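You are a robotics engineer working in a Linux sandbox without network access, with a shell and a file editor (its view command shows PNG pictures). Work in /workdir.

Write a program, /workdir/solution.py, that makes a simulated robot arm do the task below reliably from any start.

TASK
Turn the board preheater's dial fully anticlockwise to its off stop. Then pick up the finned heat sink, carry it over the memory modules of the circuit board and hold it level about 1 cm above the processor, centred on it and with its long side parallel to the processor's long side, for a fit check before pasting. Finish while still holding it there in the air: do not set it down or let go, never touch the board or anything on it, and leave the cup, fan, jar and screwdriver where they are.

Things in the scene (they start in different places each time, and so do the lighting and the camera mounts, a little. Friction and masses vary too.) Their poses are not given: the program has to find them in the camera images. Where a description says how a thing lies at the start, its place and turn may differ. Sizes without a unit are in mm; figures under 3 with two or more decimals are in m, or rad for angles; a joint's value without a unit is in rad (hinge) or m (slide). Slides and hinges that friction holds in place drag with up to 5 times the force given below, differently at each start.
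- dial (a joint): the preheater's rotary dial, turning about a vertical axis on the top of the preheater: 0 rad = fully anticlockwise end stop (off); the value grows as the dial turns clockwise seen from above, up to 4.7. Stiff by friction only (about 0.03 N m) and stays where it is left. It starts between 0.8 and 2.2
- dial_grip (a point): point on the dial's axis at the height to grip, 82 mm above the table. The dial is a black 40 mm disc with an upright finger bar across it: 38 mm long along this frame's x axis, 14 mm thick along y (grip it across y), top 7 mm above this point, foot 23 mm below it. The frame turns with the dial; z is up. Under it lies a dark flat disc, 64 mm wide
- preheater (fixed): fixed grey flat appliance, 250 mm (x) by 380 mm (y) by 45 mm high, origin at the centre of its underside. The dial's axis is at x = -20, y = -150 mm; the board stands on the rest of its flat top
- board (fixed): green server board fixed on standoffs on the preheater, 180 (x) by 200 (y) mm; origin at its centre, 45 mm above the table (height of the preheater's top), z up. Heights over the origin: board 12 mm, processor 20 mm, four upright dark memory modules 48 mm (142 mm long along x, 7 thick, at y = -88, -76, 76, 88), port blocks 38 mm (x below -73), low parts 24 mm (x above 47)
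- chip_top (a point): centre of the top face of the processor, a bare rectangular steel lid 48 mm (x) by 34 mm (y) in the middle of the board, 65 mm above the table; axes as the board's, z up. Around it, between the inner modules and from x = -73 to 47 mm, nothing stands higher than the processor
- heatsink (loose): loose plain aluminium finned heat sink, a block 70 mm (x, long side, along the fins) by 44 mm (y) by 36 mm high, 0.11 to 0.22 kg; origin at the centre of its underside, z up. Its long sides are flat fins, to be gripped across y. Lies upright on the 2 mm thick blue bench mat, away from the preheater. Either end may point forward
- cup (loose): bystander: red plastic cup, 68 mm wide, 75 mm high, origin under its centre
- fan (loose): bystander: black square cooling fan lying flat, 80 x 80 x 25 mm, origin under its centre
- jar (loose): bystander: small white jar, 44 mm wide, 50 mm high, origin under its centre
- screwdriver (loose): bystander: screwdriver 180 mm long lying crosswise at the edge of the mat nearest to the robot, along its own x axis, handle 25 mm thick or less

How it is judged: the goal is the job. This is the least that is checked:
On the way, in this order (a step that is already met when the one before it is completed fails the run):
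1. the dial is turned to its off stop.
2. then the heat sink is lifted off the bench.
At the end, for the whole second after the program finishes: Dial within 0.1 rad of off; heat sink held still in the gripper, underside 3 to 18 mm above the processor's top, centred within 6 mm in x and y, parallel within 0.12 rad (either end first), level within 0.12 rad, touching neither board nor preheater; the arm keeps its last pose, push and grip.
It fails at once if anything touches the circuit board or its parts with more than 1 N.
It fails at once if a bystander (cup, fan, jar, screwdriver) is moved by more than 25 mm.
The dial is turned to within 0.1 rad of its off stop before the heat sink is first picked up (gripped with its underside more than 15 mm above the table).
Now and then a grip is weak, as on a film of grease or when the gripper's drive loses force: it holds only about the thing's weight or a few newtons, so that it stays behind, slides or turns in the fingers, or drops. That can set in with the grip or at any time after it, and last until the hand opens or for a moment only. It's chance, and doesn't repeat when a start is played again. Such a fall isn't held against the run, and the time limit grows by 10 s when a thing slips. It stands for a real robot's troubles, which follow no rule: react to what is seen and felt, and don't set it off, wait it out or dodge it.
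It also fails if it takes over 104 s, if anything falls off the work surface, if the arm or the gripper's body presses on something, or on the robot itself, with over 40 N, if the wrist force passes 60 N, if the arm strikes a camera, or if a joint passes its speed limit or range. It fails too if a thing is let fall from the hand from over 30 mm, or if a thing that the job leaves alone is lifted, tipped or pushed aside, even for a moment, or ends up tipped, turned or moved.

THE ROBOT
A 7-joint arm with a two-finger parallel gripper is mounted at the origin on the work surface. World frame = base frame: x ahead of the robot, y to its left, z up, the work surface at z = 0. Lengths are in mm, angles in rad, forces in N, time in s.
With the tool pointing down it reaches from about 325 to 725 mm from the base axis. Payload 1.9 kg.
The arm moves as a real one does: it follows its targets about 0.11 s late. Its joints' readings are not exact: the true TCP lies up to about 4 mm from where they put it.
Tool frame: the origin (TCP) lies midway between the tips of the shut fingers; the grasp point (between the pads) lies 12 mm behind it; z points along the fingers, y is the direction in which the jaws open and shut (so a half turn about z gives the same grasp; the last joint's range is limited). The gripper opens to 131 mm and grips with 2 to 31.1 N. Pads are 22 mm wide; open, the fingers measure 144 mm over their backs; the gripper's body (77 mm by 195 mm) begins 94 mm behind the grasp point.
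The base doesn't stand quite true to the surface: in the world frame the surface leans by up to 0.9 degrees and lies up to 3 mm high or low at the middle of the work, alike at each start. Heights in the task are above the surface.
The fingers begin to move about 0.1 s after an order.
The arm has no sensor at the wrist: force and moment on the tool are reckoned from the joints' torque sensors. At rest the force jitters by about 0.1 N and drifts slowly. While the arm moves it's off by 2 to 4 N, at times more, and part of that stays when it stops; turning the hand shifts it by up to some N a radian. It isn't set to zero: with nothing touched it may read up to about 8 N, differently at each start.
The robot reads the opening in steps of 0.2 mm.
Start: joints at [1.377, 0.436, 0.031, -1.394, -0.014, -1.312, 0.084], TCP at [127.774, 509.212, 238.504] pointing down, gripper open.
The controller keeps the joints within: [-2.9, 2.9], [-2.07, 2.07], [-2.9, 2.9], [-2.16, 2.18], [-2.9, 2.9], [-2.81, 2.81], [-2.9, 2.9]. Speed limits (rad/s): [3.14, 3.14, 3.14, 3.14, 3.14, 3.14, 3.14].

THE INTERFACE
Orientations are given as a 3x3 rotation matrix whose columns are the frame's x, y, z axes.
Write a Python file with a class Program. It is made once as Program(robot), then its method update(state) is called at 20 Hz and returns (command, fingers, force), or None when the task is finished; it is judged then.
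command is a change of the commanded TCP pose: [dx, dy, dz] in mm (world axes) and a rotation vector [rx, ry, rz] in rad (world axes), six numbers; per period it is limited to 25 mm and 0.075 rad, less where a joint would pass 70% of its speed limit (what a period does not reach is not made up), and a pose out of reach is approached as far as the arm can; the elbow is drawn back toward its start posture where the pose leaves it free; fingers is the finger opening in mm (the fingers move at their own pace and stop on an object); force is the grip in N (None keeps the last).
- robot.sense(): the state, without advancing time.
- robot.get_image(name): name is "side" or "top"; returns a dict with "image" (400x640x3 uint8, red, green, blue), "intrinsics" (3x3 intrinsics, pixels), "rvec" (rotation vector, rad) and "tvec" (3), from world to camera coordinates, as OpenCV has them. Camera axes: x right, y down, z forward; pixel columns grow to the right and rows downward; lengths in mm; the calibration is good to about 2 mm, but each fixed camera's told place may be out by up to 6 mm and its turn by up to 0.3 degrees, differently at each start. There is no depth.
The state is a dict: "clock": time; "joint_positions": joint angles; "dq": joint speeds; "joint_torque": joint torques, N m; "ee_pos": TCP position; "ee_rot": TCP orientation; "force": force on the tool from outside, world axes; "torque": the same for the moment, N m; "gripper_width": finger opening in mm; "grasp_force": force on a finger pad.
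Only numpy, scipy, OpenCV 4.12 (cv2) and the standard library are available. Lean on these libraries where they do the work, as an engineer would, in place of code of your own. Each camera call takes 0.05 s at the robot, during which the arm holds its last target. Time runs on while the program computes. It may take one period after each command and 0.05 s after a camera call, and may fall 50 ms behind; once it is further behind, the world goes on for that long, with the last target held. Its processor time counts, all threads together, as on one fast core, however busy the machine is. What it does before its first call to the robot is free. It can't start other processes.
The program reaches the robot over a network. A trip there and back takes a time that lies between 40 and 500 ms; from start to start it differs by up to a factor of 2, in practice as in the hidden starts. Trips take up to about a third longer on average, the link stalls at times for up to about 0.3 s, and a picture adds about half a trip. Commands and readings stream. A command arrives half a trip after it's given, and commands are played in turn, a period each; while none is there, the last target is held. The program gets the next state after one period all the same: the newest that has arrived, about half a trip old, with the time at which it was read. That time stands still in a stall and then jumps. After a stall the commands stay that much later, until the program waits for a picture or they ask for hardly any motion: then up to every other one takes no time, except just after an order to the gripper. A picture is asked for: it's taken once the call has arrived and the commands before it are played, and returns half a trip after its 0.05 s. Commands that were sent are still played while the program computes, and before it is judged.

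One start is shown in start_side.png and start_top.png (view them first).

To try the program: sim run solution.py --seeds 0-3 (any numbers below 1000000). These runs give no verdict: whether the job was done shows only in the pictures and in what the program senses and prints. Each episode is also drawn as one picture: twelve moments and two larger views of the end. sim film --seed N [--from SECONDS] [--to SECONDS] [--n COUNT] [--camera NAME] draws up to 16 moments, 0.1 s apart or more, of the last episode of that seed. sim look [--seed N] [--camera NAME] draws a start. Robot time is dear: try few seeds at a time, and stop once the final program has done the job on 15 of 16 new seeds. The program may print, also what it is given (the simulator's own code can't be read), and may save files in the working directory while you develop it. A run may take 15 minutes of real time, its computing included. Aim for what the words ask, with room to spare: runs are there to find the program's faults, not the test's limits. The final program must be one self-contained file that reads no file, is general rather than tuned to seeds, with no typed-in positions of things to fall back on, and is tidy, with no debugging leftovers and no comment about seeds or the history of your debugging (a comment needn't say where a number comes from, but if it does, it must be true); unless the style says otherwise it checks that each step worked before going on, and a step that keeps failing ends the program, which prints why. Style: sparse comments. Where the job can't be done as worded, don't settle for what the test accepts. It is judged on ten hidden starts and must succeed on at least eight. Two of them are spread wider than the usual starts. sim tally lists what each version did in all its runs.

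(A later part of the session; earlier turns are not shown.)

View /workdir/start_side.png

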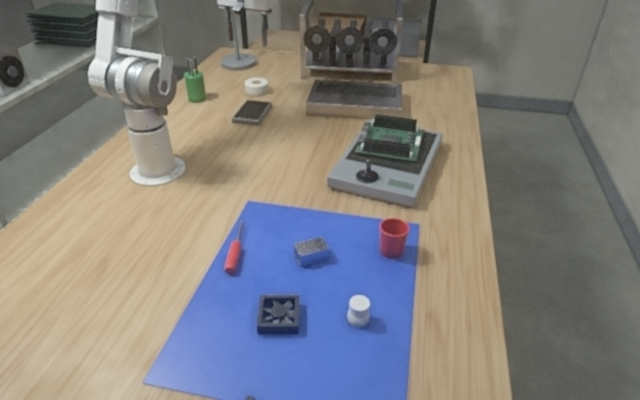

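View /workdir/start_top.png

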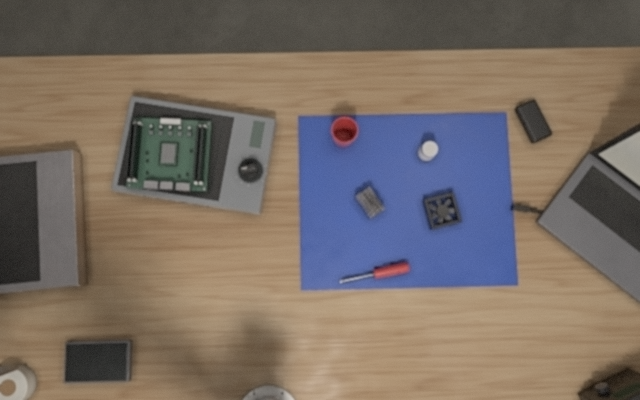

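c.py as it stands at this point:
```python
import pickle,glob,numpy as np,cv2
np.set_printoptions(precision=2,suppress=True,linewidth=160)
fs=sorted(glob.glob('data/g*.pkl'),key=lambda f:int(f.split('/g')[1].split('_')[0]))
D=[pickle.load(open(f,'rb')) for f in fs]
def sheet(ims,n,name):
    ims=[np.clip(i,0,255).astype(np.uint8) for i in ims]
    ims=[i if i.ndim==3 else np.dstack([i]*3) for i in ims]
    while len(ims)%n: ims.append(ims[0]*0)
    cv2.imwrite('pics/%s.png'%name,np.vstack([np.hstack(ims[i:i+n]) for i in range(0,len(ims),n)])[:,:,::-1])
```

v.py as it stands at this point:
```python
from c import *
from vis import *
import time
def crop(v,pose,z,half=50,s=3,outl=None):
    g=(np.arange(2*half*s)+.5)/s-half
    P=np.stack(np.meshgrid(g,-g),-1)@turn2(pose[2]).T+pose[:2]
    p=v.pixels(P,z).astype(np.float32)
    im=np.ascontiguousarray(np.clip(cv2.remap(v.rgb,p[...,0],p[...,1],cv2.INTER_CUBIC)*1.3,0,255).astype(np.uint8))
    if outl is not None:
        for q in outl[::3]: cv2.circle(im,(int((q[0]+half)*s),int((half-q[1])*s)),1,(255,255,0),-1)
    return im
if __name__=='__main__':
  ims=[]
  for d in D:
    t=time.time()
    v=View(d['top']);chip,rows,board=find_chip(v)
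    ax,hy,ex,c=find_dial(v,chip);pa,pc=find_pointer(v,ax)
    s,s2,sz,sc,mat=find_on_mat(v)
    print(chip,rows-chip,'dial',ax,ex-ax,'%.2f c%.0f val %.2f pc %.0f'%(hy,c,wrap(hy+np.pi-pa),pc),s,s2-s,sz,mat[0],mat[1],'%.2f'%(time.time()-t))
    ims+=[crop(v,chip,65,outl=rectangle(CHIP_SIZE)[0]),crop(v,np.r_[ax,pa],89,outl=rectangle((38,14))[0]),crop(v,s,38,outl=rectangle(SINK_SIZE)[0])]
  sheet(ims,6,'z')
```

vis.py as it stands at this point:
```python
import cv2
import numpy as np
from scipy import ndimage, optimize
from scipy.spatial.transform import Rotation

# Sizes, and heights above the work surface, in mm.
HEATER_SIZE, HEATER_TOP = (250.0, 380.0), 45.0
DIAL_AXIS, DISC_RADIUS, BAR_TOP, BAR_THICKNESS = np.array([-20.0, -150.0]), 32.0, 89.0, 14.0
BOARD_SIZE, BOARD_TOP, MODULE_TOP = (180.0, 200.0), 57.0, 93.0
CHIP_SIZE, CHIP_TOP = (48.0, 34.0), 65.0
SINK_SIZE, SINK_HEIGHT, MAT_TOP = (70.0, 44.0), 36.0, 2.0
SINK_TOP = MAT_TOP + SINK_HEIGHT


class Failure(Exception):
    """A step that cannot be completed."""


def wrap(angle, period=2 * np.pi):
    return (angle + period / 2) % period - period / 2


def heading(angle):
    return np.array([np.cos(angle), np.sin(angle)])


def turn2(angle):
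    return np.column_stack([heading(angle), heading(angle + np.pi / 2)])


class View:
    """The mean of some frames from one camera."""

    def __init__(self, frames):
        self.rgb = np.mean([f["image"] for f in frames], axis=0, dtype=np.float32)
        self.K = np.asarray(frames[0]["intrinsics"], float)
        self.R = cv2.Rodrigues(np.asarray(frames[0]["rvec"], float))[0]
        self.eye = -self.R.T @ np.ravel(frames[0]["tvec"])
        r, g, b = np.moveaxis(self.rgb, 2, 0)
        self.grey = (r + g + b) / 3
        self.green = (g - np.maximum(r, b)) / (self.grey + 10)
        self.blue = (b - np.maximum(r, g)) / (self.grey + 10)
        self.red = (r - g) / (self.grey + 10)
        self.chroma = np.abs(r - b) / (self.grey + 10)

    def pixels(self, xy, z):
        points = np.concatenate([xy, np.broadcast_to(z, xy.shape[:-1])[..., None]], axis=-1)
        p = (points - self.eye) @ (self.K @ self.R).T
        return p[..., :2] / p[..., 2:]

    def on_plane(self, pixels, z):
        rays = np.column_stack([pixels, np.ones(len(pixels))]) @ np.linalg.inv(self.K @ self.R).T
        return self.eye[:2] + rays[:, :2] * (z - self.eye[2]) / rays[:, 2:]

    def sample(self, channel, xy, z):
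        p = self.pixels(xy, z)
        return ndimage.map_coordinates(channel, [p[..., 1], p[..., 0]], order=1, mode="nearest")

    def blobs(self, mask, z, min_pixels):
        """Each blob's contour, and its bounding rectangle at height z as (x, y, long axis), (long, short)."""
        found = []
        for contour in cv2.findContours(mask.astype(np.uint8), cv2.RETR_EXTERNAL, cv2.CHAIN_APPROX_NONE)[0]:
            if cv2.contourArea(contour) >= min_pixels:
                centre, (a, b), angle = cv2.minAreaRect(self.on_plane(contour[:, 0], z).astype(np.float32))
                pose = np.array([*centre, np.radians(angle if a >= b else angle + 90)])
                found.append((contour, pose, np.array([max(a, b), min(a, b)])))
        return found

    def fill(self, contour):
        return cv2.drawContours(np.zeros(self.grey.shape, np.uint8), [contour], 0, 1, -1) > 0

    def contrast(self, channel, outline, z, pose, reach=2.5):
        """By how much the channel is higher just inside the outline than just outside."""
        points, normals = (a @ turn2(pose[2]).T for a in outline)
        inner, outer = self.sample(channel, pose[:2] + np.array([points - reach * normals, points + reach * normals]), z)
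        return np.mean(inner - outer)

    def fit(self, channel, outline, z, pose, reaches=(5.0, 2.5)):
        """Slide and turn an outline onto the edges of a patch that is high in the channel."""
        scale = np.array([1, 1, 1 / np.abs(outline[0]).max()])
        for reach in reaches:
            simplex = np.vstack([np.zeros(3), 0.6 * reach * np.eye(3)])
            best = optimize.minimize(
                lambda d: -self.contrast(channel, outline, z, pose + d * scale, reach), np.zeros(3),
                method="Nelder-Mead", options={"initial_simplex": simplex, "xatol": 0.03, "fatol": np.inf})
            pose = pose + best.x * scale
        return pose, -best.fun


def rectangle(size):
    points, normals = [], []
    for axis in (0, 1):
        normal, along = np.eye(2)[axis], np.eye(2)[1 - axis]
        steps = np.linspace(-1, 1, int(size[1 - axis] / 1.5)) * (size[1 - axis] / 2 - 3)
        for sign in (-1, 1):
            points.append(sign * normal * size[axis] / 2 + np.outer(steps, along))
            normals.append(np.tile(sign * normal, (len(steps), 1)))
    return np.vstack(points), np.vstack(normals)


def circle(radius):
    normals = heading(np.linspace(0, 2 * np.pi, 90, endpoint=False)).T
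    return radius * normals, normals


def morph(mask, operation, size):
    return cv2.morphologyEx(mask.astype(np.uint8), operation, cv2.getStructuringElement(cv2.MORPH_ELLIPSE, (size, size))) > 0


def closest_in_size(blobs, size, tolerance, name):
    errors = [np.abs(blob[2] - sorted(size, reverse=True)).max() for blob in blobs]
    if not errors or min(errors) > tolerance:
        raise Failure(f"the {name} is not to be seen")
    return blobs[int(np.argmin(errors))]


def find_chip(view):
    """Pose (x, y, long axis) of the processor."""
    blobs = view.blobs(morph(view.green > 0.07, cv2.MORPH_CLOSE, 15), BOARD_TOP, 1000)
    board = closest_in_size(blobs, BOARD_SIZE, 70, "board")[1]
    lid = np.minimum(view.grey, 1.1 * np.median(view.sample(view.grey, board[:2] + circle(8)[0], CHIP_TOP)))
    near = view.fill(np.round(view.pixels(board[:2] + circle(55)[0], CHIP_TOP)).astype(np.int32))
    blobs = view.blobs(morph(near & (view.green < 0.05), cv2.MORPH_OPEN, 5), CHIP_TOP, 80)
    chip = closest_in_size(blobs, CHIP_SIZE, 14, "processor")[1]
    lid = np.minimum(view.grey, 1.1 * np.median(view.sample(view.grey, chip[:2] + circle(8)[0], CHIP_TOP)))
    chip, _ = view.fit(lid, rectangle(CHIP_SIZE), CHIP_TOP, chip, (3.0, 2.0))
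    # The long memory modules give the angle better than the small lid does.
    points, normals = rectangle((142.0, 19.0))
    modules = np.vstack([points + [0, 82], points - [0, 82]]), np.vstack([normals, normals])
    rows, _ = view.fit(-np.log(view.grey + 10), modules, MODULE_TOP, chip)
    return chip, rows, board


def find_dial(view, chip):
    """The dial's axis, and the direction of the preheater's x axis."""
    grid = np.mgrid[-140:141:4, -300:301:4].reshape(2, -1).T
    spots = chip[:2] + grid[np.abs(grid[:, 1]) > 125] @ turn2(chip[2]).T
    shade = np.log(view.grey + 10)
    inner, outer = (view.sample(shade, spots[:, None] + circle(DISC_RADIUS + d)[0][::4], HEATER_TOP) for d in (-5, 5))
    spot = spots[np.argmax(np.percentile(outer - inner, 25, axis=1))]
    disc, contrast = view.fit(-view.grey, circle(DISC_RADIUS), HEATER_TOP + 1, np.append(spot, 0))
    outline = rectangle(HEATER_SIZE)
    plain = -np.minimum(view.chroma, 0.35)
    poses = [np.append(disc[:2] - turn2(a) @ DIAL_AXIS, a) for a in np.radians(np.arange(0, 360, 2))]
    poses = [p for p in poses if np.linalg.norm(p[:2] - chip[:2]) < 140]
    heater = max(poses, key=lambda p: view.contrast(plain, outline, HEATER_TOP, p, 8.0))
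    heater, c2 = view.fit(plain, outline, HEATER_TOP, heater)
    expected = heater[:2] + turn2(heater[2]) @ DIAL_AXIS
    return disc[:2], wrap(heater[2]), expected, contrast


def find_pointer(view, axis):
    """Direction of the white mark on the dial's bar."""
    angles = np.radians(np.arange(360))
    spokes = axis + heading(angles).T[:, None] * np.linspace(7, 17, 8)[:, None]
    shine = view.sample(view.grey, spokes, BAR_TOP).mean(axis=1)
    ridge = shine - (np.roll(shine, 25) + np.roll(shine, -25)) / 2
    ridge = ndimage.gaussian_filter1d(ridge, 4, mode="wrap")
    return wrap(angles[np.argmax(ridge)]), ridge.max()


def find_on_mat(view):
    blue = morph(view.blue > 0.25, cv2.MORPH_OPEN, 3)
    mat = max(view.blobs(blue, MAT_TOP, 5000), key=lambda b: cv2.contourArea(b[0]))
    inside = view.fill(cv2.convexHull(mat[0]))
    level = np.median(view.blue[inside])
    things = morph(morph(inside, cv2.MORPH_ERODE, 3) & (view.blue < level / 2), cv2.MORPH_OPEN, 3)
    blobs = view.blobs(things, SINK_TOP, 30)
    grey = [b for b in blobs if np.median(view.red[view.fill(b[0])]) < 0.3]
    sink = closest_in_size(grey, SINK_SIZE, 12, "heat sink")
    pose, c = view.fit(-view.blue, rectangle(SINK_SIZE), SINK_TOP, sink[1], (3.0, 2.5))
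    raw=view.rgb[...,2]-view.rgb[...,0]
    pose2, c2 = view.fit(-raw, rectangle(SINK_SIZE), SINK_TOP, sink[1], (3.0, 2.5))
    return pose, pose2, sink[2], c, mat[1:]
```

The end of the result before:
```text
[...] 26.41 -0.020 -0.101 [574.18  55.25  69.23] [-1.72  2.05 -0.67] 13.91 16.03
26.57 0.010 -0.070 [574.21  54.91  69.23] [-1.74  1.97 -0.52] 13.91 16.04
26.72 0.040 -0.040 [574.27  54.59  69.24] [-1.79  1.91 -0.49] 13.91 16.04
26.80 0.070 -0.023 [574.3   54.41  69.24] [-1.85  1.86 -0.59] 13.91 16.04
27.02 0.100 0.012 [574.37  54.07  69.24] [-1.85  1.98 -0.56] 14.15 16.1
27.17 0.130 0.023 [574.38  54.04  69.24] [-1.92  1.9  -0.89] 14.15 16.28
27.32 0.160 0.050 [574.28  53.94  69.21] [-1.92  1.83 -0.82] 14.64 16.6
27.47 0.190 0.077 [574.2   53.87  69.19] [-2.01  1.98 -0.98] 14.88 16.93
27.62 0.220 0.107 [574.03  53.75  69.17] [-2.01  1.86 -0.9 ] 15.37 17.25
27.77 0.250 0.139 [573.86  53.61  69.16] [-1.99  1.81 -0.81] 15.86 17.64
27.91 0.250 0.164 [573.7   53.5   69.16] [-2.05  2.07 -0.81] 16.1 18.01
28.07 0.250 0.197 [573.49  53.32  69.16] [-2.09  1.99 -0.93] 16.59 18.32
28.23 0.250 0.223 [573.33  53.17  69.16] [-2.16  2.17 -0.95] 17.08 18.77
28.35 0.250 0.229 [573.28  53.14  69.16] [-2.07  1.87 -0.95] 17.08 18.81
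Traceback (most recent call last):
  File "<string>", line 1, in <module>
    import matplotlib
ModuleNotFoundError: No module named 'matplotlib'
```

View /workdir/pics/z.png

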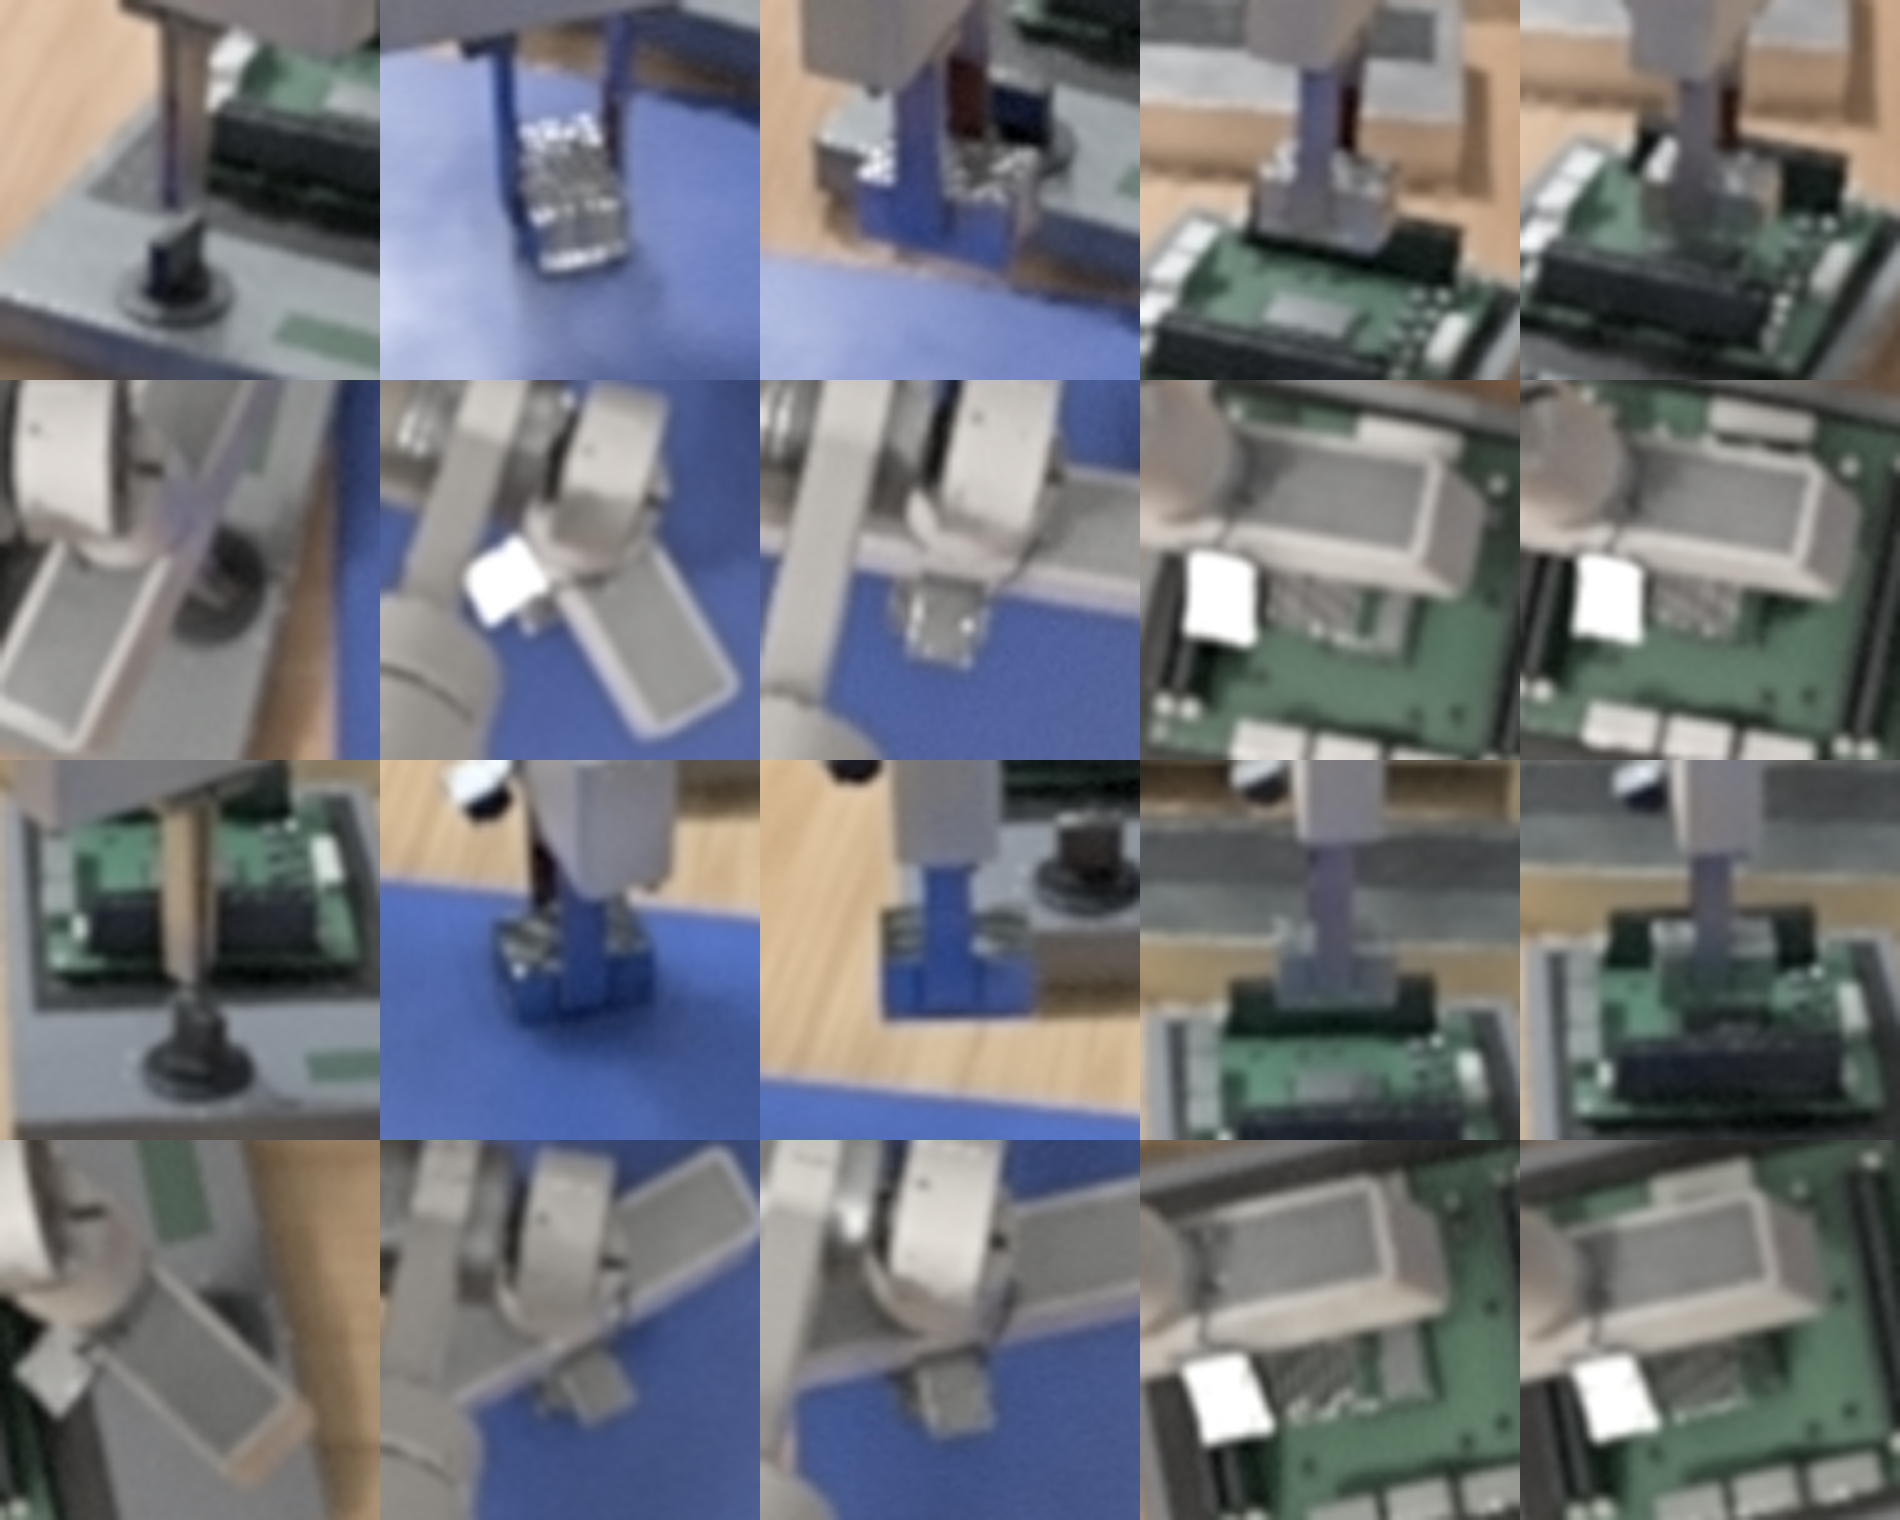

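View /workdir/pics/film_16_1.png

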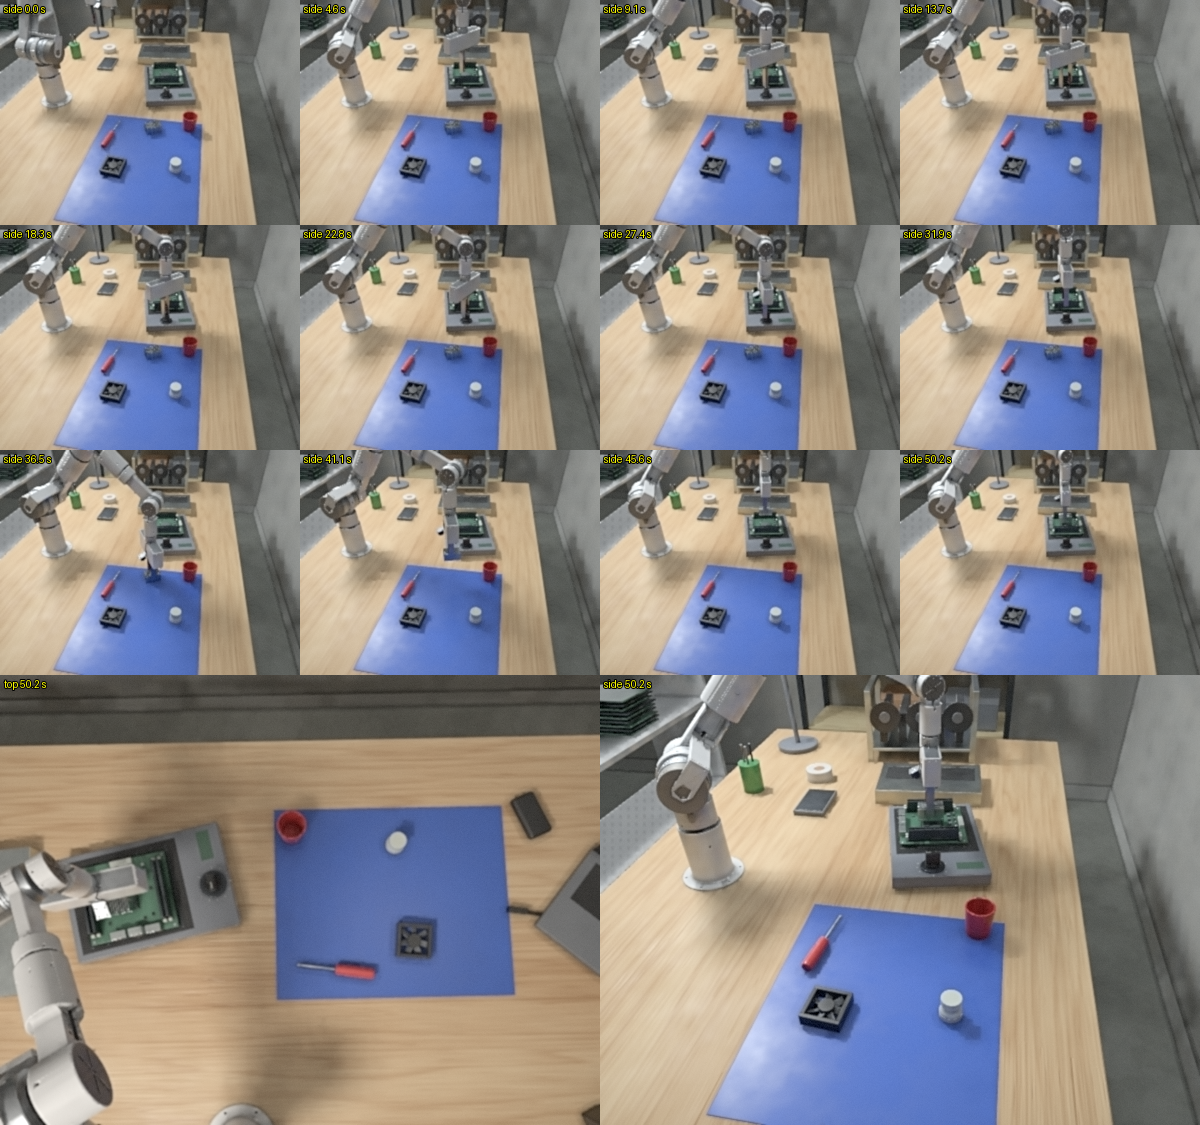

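```bash
cd /workdir; cat > solution.py <<'E'
"""Turn the preheater off, then hold the heat sink over the processor for a fit check.

The top camera finds the parts. Turning the dial tells where its axis lies for the arm, which
corrects that camera's offset. Heights are found by touch. The side camera checks the held sink.
"""
import itertools

import cv2
import numpy as np
from scipy import ndimage, optimize
from scipy.spatial.transform import Rotation

# Sizes, and heights above the work surface, in mm.
HEATER_SIZE, HEATER_TOP = (250.0, 380.0), 45.0
DIAL_AXIS, DISC_RADIUS = np.array([-20.0, -150.0]), 32.0
BAR_TOP, BAR_THICKNESS = 89.0, 14.0
BOARD_SIZE, BOARD_TOP = (180.0, 200.0), 57.0
MODULE_PAIR, MODULE_PAIR_Y, MODULE_TOP = (142.0, 19.0, 36.0), 82.0, 93.0
CHIP_SIZE, CHIP_TOP = (48.0, 34.0), 65.0
SINK_SIZE, MAT_TOP = (70.0, 44.0, 36.0), 2.0
SINK_TOP = MAT_TOP + SINK_SIZE[2]

PERIOD = 0.05
ATTEMPTS = 4
DIAL_TIP_HEIGHT, DIAL_OPENING, DIAL_FORCE = 70.0, 54.0, 20.0
SINK_OPENING, SINK_FORCE = 64.0, 31.0
TIP_RISE = 10.0  # finger tips above the held sink's underside
GAP = 10.5  # sink's underside above the processor
TRAVEL_HEIGHT = MODULE_TOP + 30.0 + TIP_RISE


class Failure(Exception):
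    """A step that cannot be completed."""


class Slip(Exception):
    """The heat sink is not, or no longer, properly held."""


def wrap(angle, period=2 * np.pi):
    return (angle + period / 2) % period - period / 2


def heading(angle):
    return np.array([np.cos(angle), np.sin(angle)])


def turn(angle):
    return np.column_stack([heading(angle), heading(angle + np.pi / 2)])


def yaw_of(state):
    return np.arctan2(state["ee_rot"][1][0], state["ee_rot"][0][0])


def rectangle(size, spacing=1.5):
    """Points on the outline, and their outward normals."""
    points, normals = [], []
    for axis, sign in itertools.product((0, 1), (-1, 1)):
        normal, along = sign * np.eye(2)[axis], np.eye(2)[1 - axis]
        steps = np.linspace(-1, 1, int(size[1 - axis] / spacing)) * (size[1 - axis] / 2 - 3)
        points.append(normal * size[axis] / 2 + np.outer(steps, along))
        normals.append(np.tile(normal, (len(steps), 1)))
    return np.vstack(points), np.vstack(normals)


def circle(radius, count=90):
    normals = heading(np.linspace(0, 2 * np.pi, count, endpoint=False)).T
    return radius * normals, normals


def box(size, centre, yaw, pitch=0.0):
    corners = np.array(list(itertools.product((-0.5, 0.5), repeat=3))) * size
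    return centre + Rotation.from_euler("yz", [pitch, yaw]).apply(corners)


def morph(mask, operation, size):
    kernel = cv2.getStructuringElement(cv2.MORPH_ELLIPSE, (size, size))
    return cv2.morphologyEx(mask.astype(np.uint8), operation, kernel) > 0


def lookup(channel, pixels):
    return ndimage.map_coordinates(channel, [pixels[..., 1], pixels[..., 0]], order=1, mode="nearest")


def maximise(score, start, steps):
    start, steps = np.asarray(start, float), np.asarray(steps, float)
    simplex = np.vstack([np.zeros(len(start)), np.eye(len(start))])
    best = optimize.minimize(lambda d: -score(start + d * steps), simplex[0], method="Nelder-Mead",
                             options={"initial_simplex": simplex, "xatol": 0.02, "fatol": np.inf})
    return start + best.x * steps, -best.fun


class View:
    """The mean of some frames from one camera."""

    def __init__(self, frames):
        self.rgb = np.mean([f["image"] for f in frames], axis=0, dtype=np.float32)
        rotation = cv2.Rodrigues(np.asarray(frames[0]["rvec"], float))[0]
        self.projection = frames[0]["intrinsics"] @ rotation
        self.eye = -rotation.T @ np.ravel(frames[0]["tvec"])
        r, g, b = np.moveaxis(self.rgb, 2, 0)
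        self.grey = (r + g + b) / 3
        self.green = (g - np.maximum(r, b)) / (self.grey + 10)
        self.blue = (b - np.maximum(r, g)) / (self.grey + 10)
        self.chroma = np.abs(r - b) / (self.grey + 10)

    def pixels(self, xy, z):
        points = np.concatenate([xy, np.broadcast_to(z, xy.shape[:-1])[..., None]], axis=-1)
        p = (points - self.eye) @ self.projection.T
        return p[..., :2] / p[..., 2:]

    def on_plane(self, pixels, z):
        rays = np.column_stack([pixels, np.ones(len(pixels))]) @ np.linalg.inv(self.projection).T
        return self.eye[:2] + rays[:, :2] * (z - self.eye[2]) / rays[:, 2:]

    def sample(self, channel, xy, z):
        return lookup(channel, self.pixels(xy, z))

    def steps(self, channel, outline, z, xy, angle, reach):
        """The channel just inside minus just outside each point of a level outline at height z."""
        points, normals = (a @ turn(angle).T for a in outline)
        inner, outer = (self.sample(channel, xy[..., None, :] + points + d * normals, z) for d in (-reach, reach))
        return inner - outer

    def fit(self, channel, outline, z, pose, reaches=(5.0, 2.5)):
        """Slide and turn a level outline onto a patch that is high in the channel."""
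        scale = np.array([1, 1, 1 / np.abs(outline[0]).max()])
        for reach in reaches:
            pose, contrast = maximise(lambda p: self.steps(channel, outline, z, p[:2], p[2], reach).mean(),
                                      pose, 0.6 * reach * scale)
        return pose, contrast

    def search(self, channel, size, z, spots):
        """The best pose of a rectangle centred on one of the spots, and its contrast."""
        angles = np.radians(np.arange(0, 180, 12))
        scores = np.array([self.steps(channel, rectangle(size, 8.0), z, spots, a, 5.0).mean(axis=1) for a in angles])
        angle, spot = np.unravel_index(np.argmax(scores), scores.shape)
        return self.fit(channel, rectangle(size), z, np.append(spots[spot], angles[angle]), (5.0,))

    def silhouette(self, corners, count=120):
        """Pixels on the outline of a convex body, and their outward normals."""
        pixels = self.pixels(corners[:, :2], corners[:, 2])
        hull = pixels[cv2.convexHull(pixels.astype(np.float32), returnPoints=False)[:, 0]]
        edges = np.roll(hull, -1, axis=0) - hull
        lengths = np.linalg.norm(edges, axis=1)
        ends = np.cumsum(lengths)
        walked = (np.arange(count) + 0.5) / count * ends[-1]
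        k = np.searchsorted(ends, walked)
        along = edges[k] / lengths[k, None]
        return hull[k] + along * (walked - ends[k] + lengths[k])[:, None], along[:, ::-1] * [1, -1]


def contours(mask):
    return cv2.findContours(mask.astype(np.uint8), cv2.RETR_EXTERNAL, cv2.CHAIN_APPROX_NONE)[0]


def find_chip(view):
    """The processor's pose: x, y and the direction of its long side."""
    boards = []
    for contour in contours(morph(view.green > 0.06, cv2.MORPH_CLOSE, 15)):
        centre, size, _ = cv2.minAreaRect(view.on_plane(contour[:, 0], BOARD_TOP).astype(np.float32))
        if np.abs(np.sort(size) - BOARD_SIZE).max() < 80 and np.hypot(*centre) < 850:
            boards.append(centre)
    if not boards:
        raise Failure("the board is not to be seen")
    found = []
    for centre in boards:
        spots = centre + np.mgrid[-36:37:3, -36:37:3].reshape(2, -1).T
        level = max(np.percentile(view.sample(view.green, spots, BOARD_TOP), 75), 0.05)
        found.append(view.search(-np.clip(view.green / level, 0, 1), np.add(CHIP_SIZE, 4), CHIP_TOP, spots))
    chip, contrast = max(found, key=lambda f: f[1])
    if contrast < 0.5:
        raise Failure("the processor is not to be seen")
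    lid = np.median(view.sample(view.grey, chip[:2] + circle(8)[0], CHIP_TOP))
    chip, _ = view.fit(np.minimum(view.grey, 1.1 * lid), rectangle(CHIP_SIZE), CHIP_TOP, chip, (3.0, 2.0))
    return np.append(chip[:2], wrap(chip[2], np.pi))


def find_dial(view, chip):
    """The dial's axis, and the direction of the preheater's x axis."""
    grid = np.mgrid[-160:161:4, -300:301:4].reshape(2, -1).T
    spots = chip[:2] + grid[np.abs(grid[:, 1]) > 125] @ turn(chip[2]).T
    steps = view.steps(-np.log(view.grey + 10), circle(DISC_RADIUS, 24), HEATER_TOP, spots, 0.0, 5.0)
    spot = spots[np.argmax(np.percentile(steps, 25, axis=1))]
    disc, darkness = view.fit(-view.grey, circle(DISC_RADIUS), HEATER_TOP + 1, np.append(spot, 0))
    outline, plain = rectangle(HEATER_SIZE), -np.minimum(view.chroma, 0.35)
    poses = [np.append(disc[:2] - turn(a) @ DIAL_AXIS, a) for a in np.radians(np.arange(0, 360, 2))]
    poses = sorted(poses, key=lambda p: np.linalg.norm(p[:2] - chip[:2]))[:35]
    heater = max(poses, key=lambda p: view.steps(plain, outline, HEATER_TOP, p[:2], p[2], 8.0).mean())
    heater, _ = view.fit(plain, outline, HEATER_TOP, heater)
    if darkness < 8 or np.linalg.norm(heater[:2] + turn(heater[2]) @ DIAL_AXIS - disc[:2]) > 12:
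        raise Failure("the preheater and its dial are not to be seen")
    return disc[:2], wrap(heater[2], np.pi)


def find_pointer(view, axis):
    """Direction of the white mark along the dial's bar."""
    angles = np.radians(np.arange(360))
    spokes = axis + heading(angles).T[:, None] * np.linspace(7, 17, 8)[:, None]
    shine = view.sample(view.grey, spokes, BAR_TOP).mean(axis=1)
    ridge = shine - (np.roll(shine, 25) + np.roll(shine, -25)) / 2
    return angles[np.argmax(ndimage.gaussian_filter1d(ridge, 4, mode="wrap"))]


def find_mat(view):
    patches = contours(morph(view.blue > 0.2, cv2.MORPH_OPEN, 3))
    if not patches:
        raise Failure("the mat is not to be seen")
    hull = cv2.convexHull(max(patches, key=cv2.contourArea))
    return cv2.fillConvexPoly(np.zeros(view.grey.shape, np.uint8), hull, 1) > 0


def find_sink(view, region):
    """Pose of the heat sink: the colourless patch of its size in the region."""
    plain = np.clip((0.55 - view.chroma) / 0.35, 0, 1)
    rows, columns = np.nonzero(region & morph(plain > 0.5, cv2.MORPH_ERODE, 9))
    if not len(rows):
        raise Failure("the heat sink is not to be seen")
    sink, contrast = view.search(plain, SINK_SIZE, SINK_TOP, view.on_plane(np.column_stack([columns, rows]), SINK_TOP))
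    if contrast < 0.6:
        raise Failure("the heat sink is not to be seen")
    return view.fit(-view.chroma, rectangle(SINK_SIZE), SINK_TOP, sink, (3.0,))[0]


def edge_score(channel, pixels, normals):
    """How sharply the channel falls across an outline; no short strong stretch dominates."""
    step = lookup(channel, pixels - 0.9 * normals) - lookup(channel, pixels + 0.9 * normals)
    return np.arcsinh(step / 6).mean(axis=-1)


def register_side(view, chip, surface):
    """Pixel shift that lays the memory modules, placed as the arm knows them, on their picture."""
    outlines = []
    for sign in (-1, 1):
        centre = chip[:2] + sign * MODULE_PAIR_Y * heading(chip[2] + np.pi / 2)
        height = surface + MODULE_TOP - MODULE_PAIR[2] / 2
        outlines.append(view.silhouette(box(MODULE_PAIR, np.append(centre, height), chip[2])))
    pixels, normals = np.concatenate(outlines, axis=1)
    dark = -view.grey
    shifts = np.mgrid[-9:10, -9:10].reshape(2, -1).T
    start = shifts[np.argmax(edge_score(dark, pixels + shifts[:, None], normals))]
    return maximise(lambda shift: edge_score(dark, pixels + shift, normals), start, [0.5, 0.5])[0]


def measure_held(view, empty, shift, centre, yaw):
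    """The held sink's departure from its expected pose (along, up, pitch), and how clearly it shows."""
    change = np.linalg.norm(view.rgb - empty.rgb * np.median(view.grey[::4, ::4] / (empty.grey[::4, ::4] + 0.01)), axis=2)

    def score(offset):
        moved = centre + np.append(offset[0] * heading(yaw), offset[1])
        pixels, normals = view.silhouette(box(SINK_SIZE, moved, yaw, offset[2]))
        return edge_score(change, pixels + shift, normals)

    start = max(itertools.product(range(-9, 10, 3), range(-21, 7, 3), (-0.5, -0.25, 0, 0.25, 0.5)), key=score)
    return maximise(score, start, [1.5, 1.5, 0.08])


class Program:
    def __init__(self, robot):
        self.robot = robot
        self.state = None
        self.goal = None  # commanded x, y, z and yaw of the tool, which points down
        self.opening, self.force = DIAL_OPENING, DIAL_FORCE
        self.holding = False
        self.script = self.run()

    def update(self, state):
        self.state = state
        try:
            return next(self.script), self.opening, self.force
        except StopIteration:
            print("Done: the dial is off and the heat sink is held over the processor.")
        except Failure as failure:
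            print(f"Stopped: {failure}.")
        return None

    # Motion and sensing

    def look(self, camera, frames=1):
        return View([self.robot.get_image(camera) for _ in range(frames)])

    def sink_in_hand(self):
        return abs(self.state["gripper_width"] - SINK_SIZE[1]) < 3

    def step(self, change=(0, 0, 0, 0)):
        self.goal = self.goal + change
        yield np.array([*change[:3], 0, 0, change[3]], float)
        if self.holding and not self.sink_in_hand():
            raise Slip("it left the fingers")
        if self.holding and self.state["grasp_force"] < SINK_FORCE / 3:
            raise Slip("the grip lost its force")

    def wait(self, seconds):
        for _ in range(round(seconds / PERIOD)):
            yield from self.step()

    def wait_for(self, condition, timeout):
        """Wait until the condition holds in three fresh readings in a row."""
        deadline, seen = self.state["clock"] + timeout, set()
        while len(seen) < 3 and self.state["clock"] < deadline:
            yield from self.step()
            seen = seen | {self.state["clock"]} if condition() else set()
        return len(seen) >= 3

    def move(self, xy=None, z=None, yaw=None, speed=320.0):
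        target = self.goal.copy()
        for index, value in ((slice(2), xy), (2, z), (3, yaw)):
            if value is not None:
                target[index] = value
        change = target - self.goal
        distance, angle = np.linalg.norm(change[:3]), abs(change[3])
        seconds = max(np.pi / 2 * max(distance / speed, angle / 1.4), np.sqrt(distance / 130), np.sqrt(angle))
        phases = np.linspace(0, np.pi, int(seconds / PERIOD) + 2)
        for share in -np.diff(np.cos(phases)) / 2:
            yield from self.step(share * change)

    def pose_error(self):
        wanted = Rotation.from_euler("xz", [np.pi, self.goal[3]])
        twist = (wanted * Rotation.from_matrix(self.state["ee_rot"]).inv()).as_rotvec()
        return np.append(self.goal[:3] - self.state["ee_pos"], twist)

    def arrived(self, tolerance=0.7):
        return np.abs(self.pose_error() * [1, 1, 1, 100, 100, 100]).max() < tolerance

    def settle(self):
        """Wait for the arm to arrive, making up any motion that the controller cut short."""
        for _ in range(3):
            if (yield from self.wait_for(self.arrived, 1.5)):
                return
            error = self.pose_error()
            for _ in range(10):
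                yield error / 10
        if not (yield from self.wait_for(lambda: self.arrived(4.0), 1.0)):
            raise Failure(f"the arm cannot reach {np.round(self.goal[:3])}")

    def touch(self, lowest):
        """Lower the tips until they touch; returns the height at which they do."""
        resting = self.state["force"][2]
        while self.state["grasp_force"] < 0.4 and self.state["force"][2] - resting < 9:
            if self.goal[2] < lowest:
                raise Failure("the finger tips found no surface where one was expected")
            yield from self.step([0, 0, -0.3, 0])
        return self.state["ee_pos"][2]

    def close(self, width, force):
        self.opening, self.force = 0.0, force
        return (yield from self.wait_for(
            lambda: abs(self.state["gripper_width"] - width) < 1.5 and self.state["grasp_force"] > 0.7 * force, 2.0))

    def open(self, width):
        self.opening = width
        if not (yield from self.wait_for(lambda: self.state["gripper_width"] > width - 3, 3.0)):
            raise Failure("the gripper does not open")

    # The job

    def run(self):
        yield from self.survey()
        self.goal = np.append(self.state["ee_pos"], yaw_of(self.state))
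        yield from self.switch_off()
        yield from self.feel_dial_height()
        for _ in range(ATTEMPTS):
            try:
                yield from self.pick()
                yield from self.present()
                return
            except Slip as slip:
                print(f"The heat sink is not properly held: {slip}.")
                yield from self.recover()
        raise Failure("the heat sink keeps slipping")

    def survey(self):
        for attempt in range(ATTEMPTS):
            self.top, self.side = self.look("top", 2), self.look("side", 2)
            yield from self.wait(0.2)
            try:
                self.chip = find_chip(self.top)
                self.dial, self.off = find_dial(self.top, self.chip)
                self.mat = find_mat(self.top)
                self.sink = find_sink(self.top, self.mat)
                return
            except Failure:
                if attempt == ATTEMPTS - 1:
                    raise

    def switch_off(self):
        """Turn the dial to its stop, where the bar lies along the preheater's x axis."""
        bar = self.off - (self.off - find_pointer(self.top, self.dial)) % np.pi
        yield from self.move(self.dial, TRAVEL_HEIGHT, bar)
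        yield from self.settle()
        yield from self.move(z=DIAL_TIP_HEIGHT)
        yield from self.settle()
        track = []
        for _ in range(ATTEMPTS):
            pried = False
            if (yield from self.close(BAR_THICKNESS, DIAL_FORCE)):
                pried = yield from self.turn_dial(track)
            bar = track[-1][2] if track else bar
            yield from self.open(BAR_THICKNESS + 22)
            if pried and abs(bar - self.off) < 0.06:
                break
            print("The dial has not reached its stop: gripping it again.")
            yield from self.move(yaw=bar)
            yield from self.settle()
        else:
            raise Failure("the dial does not reach its off stop")

        # While the jaws lie flat on the bar, the plane midway between them contains the dial's axis.
        track = np.array(track)
        normals = heading(track[:, 2] + np.pi / 2).T
        distances = np.sum(normals * (track[:, :2] - self.dial), axis=1)
        self.offset = np.linalg.lstsq(normals, distances, rcond=0.03)[0]
        self.dial = self.dial + self.offset
        self.chip[:2] += self.offset
        self.sink[:2] += self.offset

    def turn_dial(self, track):
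        """Turn anticlockwise, yielding sideways, until the bar pries the jaws apart."""
        flat, rate = np.inf, 0.0
        limit, deadline = self.off + 0.16, self.state["clock"] + 10
        while self.state["clock"] < deadline:
            position, width = self.state["ee_pos"][:2], self.state["gripper_width"]
            flat = min(flat, width)
            if width > flat + 0.9 or flat < BAR_THICKNESS - 2:
                return width > BAR_THICKNESS
            yaw = self.goal[3] + wrap(yaw_of(self.state) - self.goal[3])
            if width < min(flat + 0.3, BAR_THICKNESS + 0.6):
                track.append([*position, yaw])
            rate = min(rate + 0.08, np.clip(2.5 * (self.off - self.goal[3]), 0.2, 0.7))
            drift = np.clip(0.2 * (position - self.goal[:2]), -1, 1)
            yield from self.step([*drift, 0, min(rate * PERIOD, limit - self.goal[3])])
        return False

    def feel_dial_height(self):
        yield from self.move(self.dial, BAR_TOP + 12, self.off)
        yield from self.settle()
        self.opening = 2.0
        yield from self.wait_for(lambda: self.state["gripper_width"] < 4, 2.0)
        self.dial_surface = (yield from self.touch(BAR_TOP - 16)) - BAR_TOP
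        yield from self.move(z=TRAVEL_HEIGHT)

    def pick(self):
        self.opening = SINK_OPENING
        self.sink[2] = self.chip[2] + wrap(self.sink[2] - self.chip[2], np.pi)
        yield from self.move(self.sink[:2], TRAVEL_HEIGHT, self.sink[2])
        yield from self.move(z=self.dial_surface + SINK_TOP + 12)
        yield from self.settle()
        yield from self.move(z=self.dial_surface + MAT_TOP + 10, speed=50.0)
        yield from self.settle()
        self.floor = yield from self.touch(self.dial_surface - 16)
        yield from self.move(z=self.floor + TIP_RISE)
        yield from self.settle()

        # The surface's lean between the sink and the dial carries on to the processor.
        run = self.dial - self.sink[:2]
        slope = run * (self.dial_surface - (self.floor - MAT_TOP)) / max(run @ run, 150.0 ** 2)
        self.chip_surface = self.dial_surface + slope @ (self.chip[:2] - self.dial)
        self.side_shift = register_side(self.side, self.chip, self.chip_surface)

        if not (yield from self.close(SINK_SIZE[1], SINK_FORCE)):
            raise Slip("the fingers did not close firmly on it")
        self.holding = True
        yield from self.move(z=self.chip_surface + TRAVEL_HEIGHT)

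    def inspect(self):
        """How far the held sink lies from where it should in the hand: along, up, pitch."""
        yield from self.settle()
        centre = self.state["ee_pos"] + np.array([0, 0, SINK_SIZE[2] / 2 - TIP_RISE])
        offset, clarity = measure_held(self.look("side"), self.side, self.side_shift, centre, self.goal[3])
        yield from self.step()
        return offset, clarity

    def present(self):
        # The sink mirrors the mat, so the first check is made where it shows against something else.
        way = np.linspace(self.sink[:2], self.chip[:2], 40)
        against_mat = self.side.sample(find_mat(self.side).astype(float), way, MODULE_TOP)
        yield from self.move(way[np.argmin(against_mat)], yaw=self.chip[2])
        yield from self.inspect()
        yield from self.move(self.chip[:2])
        yield from self.inspect()
        yield from self.move(z=self.chip_surface + CHIP_TOP + GAP + TIP_RISE + 15)
        yield from self.inspect()
        yield from self.move(z=self.chip_surface + CHIP_TOP + GAP + TIP_RISE)
        yield from self.inspect()

    def recover(self):
        self.holding = False
        yield from self.wait(2)
        raise Failure("slipped")
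E
cat > hooks.py <<'E'

import pickle, inspect as _ins
np.set_printoptions(precision=2,suppress=True,linewidth=160)
_Base=Program
class Program(_Base):
    def __init__(s,r):
        super().__init__(r); s.log=[]; s.pics=[]; s.last=''
    def update(s,st):
        out=super().update(st)
        g=s.script; names=[]
        while g is not None and hasattr(g,'gi_code'): names.append(g.gi_code.co_name); g=g.gi_yieldfrom
        s.log.append(dict(st,tag='/'.join(names[1:]),cmd=None if s.goal is None else s.goal.copy(),op=s.opening,hold=s.holding))
        if out is None:
            s.look('top');s.look('side')
            v={k:x for k,x in vars(s).items() if isinstance(x,(float,np.floating)) or (isinstance(x,np.ndarray) and x.size<9)}
            print({k:np.round(x,2).tolist() for k,x in v.items() if k not in('opening','force')})
            key=int(np.sum(s.pics[0][1][0]['tvec']*1000))%100000
            print('key',key)
            pickle.dump((s.log,s.pics,v),open('logs/r_%d_%s.pkl'%(key,RUN),'wb'))
        return out
    def look(s,cam,frames=1):
        f=[s.robot.get_image(cam) for _ in range(frames)]; s.pics.append((cam,f,s.state,s.holding)); return View(f)
    def turn_dial(s,track):
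        r=yield from super().turn_dial(track)
        if len(track)>3:
            t=np.array(track);n=heading(t[:,2]+np.pi/2).T;d=np.sum(n*(t[:,:2]-s.dial),1);o=np.linalg.lstsq(n,d)[0]
            print('%.1f turned'%s.state['clock'],r,'from %.3f to %.3f'%(t[0,2]-s.off,t[-1,2]-s.off),o,'res %.2f'%np.std(n@o-d))
        return r
_mh=measure_held
def measure_held(*a,**k):
    r=_mh(*a,**k); print(' held at',a[3],r[0],'%.2f'%r[1]); return r
E
cat > go.sh <<'E'
#!/bin/bash
# usage: go.sh runname seeds [extra hook file]
( cat solution.py; echo "RUN='$1'"; cat hooks.py $3 ) > dev.py; sim run dev.py --seeds $2
E
chmod +x go.sh; cat > v.py <<'E'
from c import *
from solution import *
import time
for d in D:
    t=time.time()
    v=View(d['top'][:2]);chip=find_chip(v);ax,hy=find_dial(v,chip);s=find_sink(v,find_mat(v))
    sv=View(d['side'][:2]);print(chip,ax,'%.2f'%hy,s,register_side(sv,chip,0),'%.2f'%(time.time()-t))
E
python3 v.py
```

```text
[616.11 173.01  -0.18] [538.57 -20.39] -0.24 [ 534.58 -199.87    2.08] [0.43 1.1 ] 0.16
[547.73 257.24   0.2 ] [577.68  64.54] 0.22 [ 548.7  -158.03    0.49] [1.65 3.58] 0.14
[552.22 243.98  -0.03] [551.84  48.77] 0.04 [ 577.15 -308.33    1.49] [-0.76  1.83] 0.13
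[655.77 243.71  -0.31] [592.3   49.47] -0.21 [ 533.12 -213.84    2.6 ] [-3.93  4.02] 0.12
[577.09 154.62  -0.22] [550.52 -37.19] -0.11 [ 533.15 -194.77    0.25] [1.72 0.27] 0.13
[575.75 184.56  -0.3 ] [512.45   1.59] -0.22 [ 664.1  -206.64    1.09] [2.16 1.01] 0.13
[672.49 181.12  -0.1 ] [626.82 -15.57] -0.06 [ 549.   -142.4     2.56] [ 1.8  -0.04] 0.14
[648.8  182.77  -0.05] [606.74 -18.47] -0.13 [ 480.62 -247.49    2.65] [-0.08 -0.17] 0.12
[669.93 169.81   0.12] [667.65 -26.31] 0.14 [ 466.23 -159.51    1.91] [-0.94  2.02] 0.14
[566.72 251.66   0.24] [569.04  43.77] 0.13 [ 397.29 -322.16    2.89] [-3.59  0.02] 0.13
[576.93 228.62  -0.11] [524.13  48.15] -0.18 [ 429.57 -242.08    1.02] [ 2.24 -1.85] 0.14
[645.32 227.08  -0.32] [589.31  29.38] -0.23 [ 553.09 -279.48    0.95] [ 0.06 -0.97] 0.12
[501.74 180.01  -0.26] [455.53  -4.22] -0.16 [ 627.38 -273.86    2.7 ] [-0.41  0.77] 0.19
[626.58 259.91  -0.24] [594.77  54.67] -0.12 [ 583.53 -254.84    1.87] [-0.79  0.71] 0.13
```

```bash
cd /workdir; ./go.sh a 0-7
```

```text
seed 0: stopped at 1.19 s: the program stopped with an error, or used up its computing time (1.19 s)
  peaks (forces smoothed over 0.04 s; joint_speed as a share of its limit): {'wrist_N': 0.18, 'joint_speed': 0.0}
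  printed:
    Traceback (most recent call last):
      File "/workdir/dev.py", line 500, in update
        out=super().update(st)
      File "/workdir/dev.py", line 271, in update
        return next(self.script), self.opening, self.force
               ~~~~^^^^^^^^^^^^^
      File "/workdir/dev.py", line 359, in run
        yield from self.survey()
      File "/workdir/dev.py", line 376, in survey
        yield from self.wait(0.2)
      File "/workdir/dev.py", line 296, in wait
        yield from self.step()
      File "/workdir/dev.py", line 287, in step
        self.goal = self.goal + change
                    ~~~~~~~~~~^~~~~~~~
    TypeError: unsupported operand type(s) for +: 'NoneType' and 'tuple'
seed 1: stopped at 1.27 s: the program stopped with an error, or used up its computing time (1.27 s)
  peaks (forces smoothed over 0.04 s; joint_speed as a share of its limit): {'wrist_N': 0.18, 'joint_speed': 0.0}
  printed:
    Traceback (most recent call last):
      File "/workdir/dev.py", line 500, in update
        out=super().update(st)
      File "/workdir/dev.py", line 271, in update
        return next(self.script), self.opening, self.force
               ~~~~^^^^^^^^^^^^^
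      File "/workdir/dev.py", line 359, in run
        yield from self.survey()
      File "/workdir/dev.py", line 376, in survey
        yield from self.wait(0.2)
      File "/workdir/dev.py", line 296, in wait
        yield from self.step()
      File "/workdir/dev.py", line 287, in step
        self.goal = self.goal + change
                    ~~~~~~~~~~^~~~~~~~
    TypeError: unsupported operand type(s) for +: 'NoneType' and 'tuple'
seed 2: stopped at 1.52 s: the program stopped with an error, or used up its computing time (1.52 s)
  peaks (forces smoothed over 0.04 s; joint_speed as a share of its limit): {'wrist_N': 0.18, 'joint_speed': 0.0}
  printed:
    Traceback (most recent call last):
      File "/workdir/dev.py", line 500, in update
        out=super().update(st)
      File "/workdir/dev.py", line 271, in update
        return next(self.script), self.opening, self.force
               ~~~~^^^^^^^^^^^^^
      File "/workdir/dev.py", line 359, in run
        yield from self.survey()
      File "/workdir/dev.py", line 376, in survey
        yield from self.wait(0.2)
      File "/workdir/dev.py", line 296, in wait
        yield from self.step()
      File "/workdir/dev.py", line 287, in step
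        self.goal = self.goal + change
                    ~~~~~~~~~~^~~~~~~~
    TypeError: unsupported operand type(s) for +: 'NoneType' and 'tuple'
seed 3: stopped at 1.25 s: the program stopped with an error, or used up its computing time (1.25 s)
  peaks (forces smoothed over 0.04 s; joint_speed as a share of its limit): {'wrist_N': 0.18, 'joint_speed': 0.0}
  printed:
    Traceback (most recent call last):
      File "/workdir/dev.py", line 500, in update
        out=super().update(st)
      File "/workdir/dev.py", line 271, in update
        return next(self.script), self.opening, self.force
               ~~~~^^^^^^^^^^^^^
      File "/workdir/dev.py", line 359, in run
        yield from self.survey()
      File "/workdir/dev.py", line 376, in survey
        yield from self.wait(0.2)
      File "/workdir/dev.py", line 296, in wait
        yield from self.step()
      File "/workdir/dev.py", line 287, in step
        self.goal = self.goal + change
                    ~~~~~~~~~~^~~~~~~~
    TypeError: unsupported operand type(s) for +: 'NoneType' and 'tuple'
seed 4: stopped at 1.72 s: the program stopped with an error, or used up its computing time (1.72 s)
  peaks (forces smoothed over 0.04 s; joint_speed as a share of its limit): {'wrist_N': 0.18, 'joint_speed': 0.0}
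  printed:
    Traceback (most recent call last):
      File "/workdir/dev.py", line 500, in update
        out=super().update(st)
      File "/workdir/dev.py", line 271, in update
        return next(self.script), self.opening, self.force
               ~~~~^^^^^^^^^^^^^
      File "/workdir/dev.py", line 359, in run
        yield from self.survey()
      File "/workdir/dev.py", line 376, in survey
        yield from self.wait(0.2)
      File "/workdir/dev.py", line 296, in wait
        yield from self.step()
      File "/workdir/dev.py", line 287, in step
        self.goal = self.goal + change
                    ~~~~~~~~~~^~~~~~~~
    TypeError: unsupported operand type(s) for +: 'NoneType' and 'tuple'
seed 5: stopped at 1.78 s: the program stopped with an error, or used up its computing time (1.78 s)
  peaks (forces smoothed over 0.04 s; joint_speed as a share of its limit): {'wrist_N': 0.18, 'joint_speed': 0.0}
  printed:
    Traceback (most recent call last):
      File "/workdir/dev.py", line 500, in update
        out=super().update(st)
      File "/workdir/dev.py", line 271, in update
        return next(self.script), self.opening, self.force
               ~~~~^^^^^^^^^^^^^
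      File "/workdir/dev.py", line 359, in run
        yield from self.survey()
      File "/workdir/dev.py", line 376, in survey
        yield from self.wait(0.2)
      File "/workdir/dev.py", line 296, in wait
        yield from self.step()
      File "/workdir/dev.py", line 287, in step
        self.goal = self.goal + change
                    ~~~~~~~~~~^~~~~~~~
    TypeError: unsupported operand type(s) for +: 'NoneType' and 'tuple'
seed 6: stopped at 1.51 s: the program stopped with an error, or used up its computing time (1.51 s)
  peaks (forces smoothed over 0.04 s; joint_speed as a share of its limit): {'wrist_N': 0.18, 'joint_speed': 0.0}
  printed:
    Traceback (most recent call last):
      File "/workdir/dev.py", line 500, in update
        out=super().update(st)
      File "/workdir/dev.py", line 271, in update
        return next(self.script), self.opening, self.force
               ~~~~^^^^^^^^^^^^^
      File "/workdir/dev.py", line 359, in run
        yield from self.survey()
      File "/workdir/dev.py", line 376, in survey
        yield from self.wait(0.2)
      File "/workdir/dev.py", line 296, in wait
        yield from self.step()
      File "/workdir/dev.py", line 287, in step
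        self.goal = self.goal + change
                    ~~~~~~~~~~^~~~~~~~
    TypeError: unsupported operand type(s) for +: 'NoneType' and 'tuple'
seed 7: stopped at 1.72 s: the program stopped with an error, or used up its computing time (1.72 s)
  peaks (forces smoothed over 0.04 s; joint_speed as a share of its limit): {'wrist_N': 0.18, 'joint_speed': 0.0}
  printed:
    Traceback (most recent call last):
      File "/workdir/dev.py", line 500, in update
        out=super().update(st)
      File "/workdir/dev.py", line 271, in update
        return next(self.script), self.opening, self.force
               ~~~~^^^^^^^^^^^^^
      File "/workdir/dev.py", line 359, in run
        yield from self.survey()
      File "/workdir/dev.py", line 376, in survey
        yield from self.wait(0.2)
      File "/workdir/dev.py", line 296, in wait
        yield from self.step()
      File "/workdir/dev.py", line 287, in step
        self.goal = self.goal + change
                    ~~~~~~~~~~^~~~~~~~
    TypeError: unsupported operand type(s) for +: 'NoneType' and 'tuple'
8 run
```

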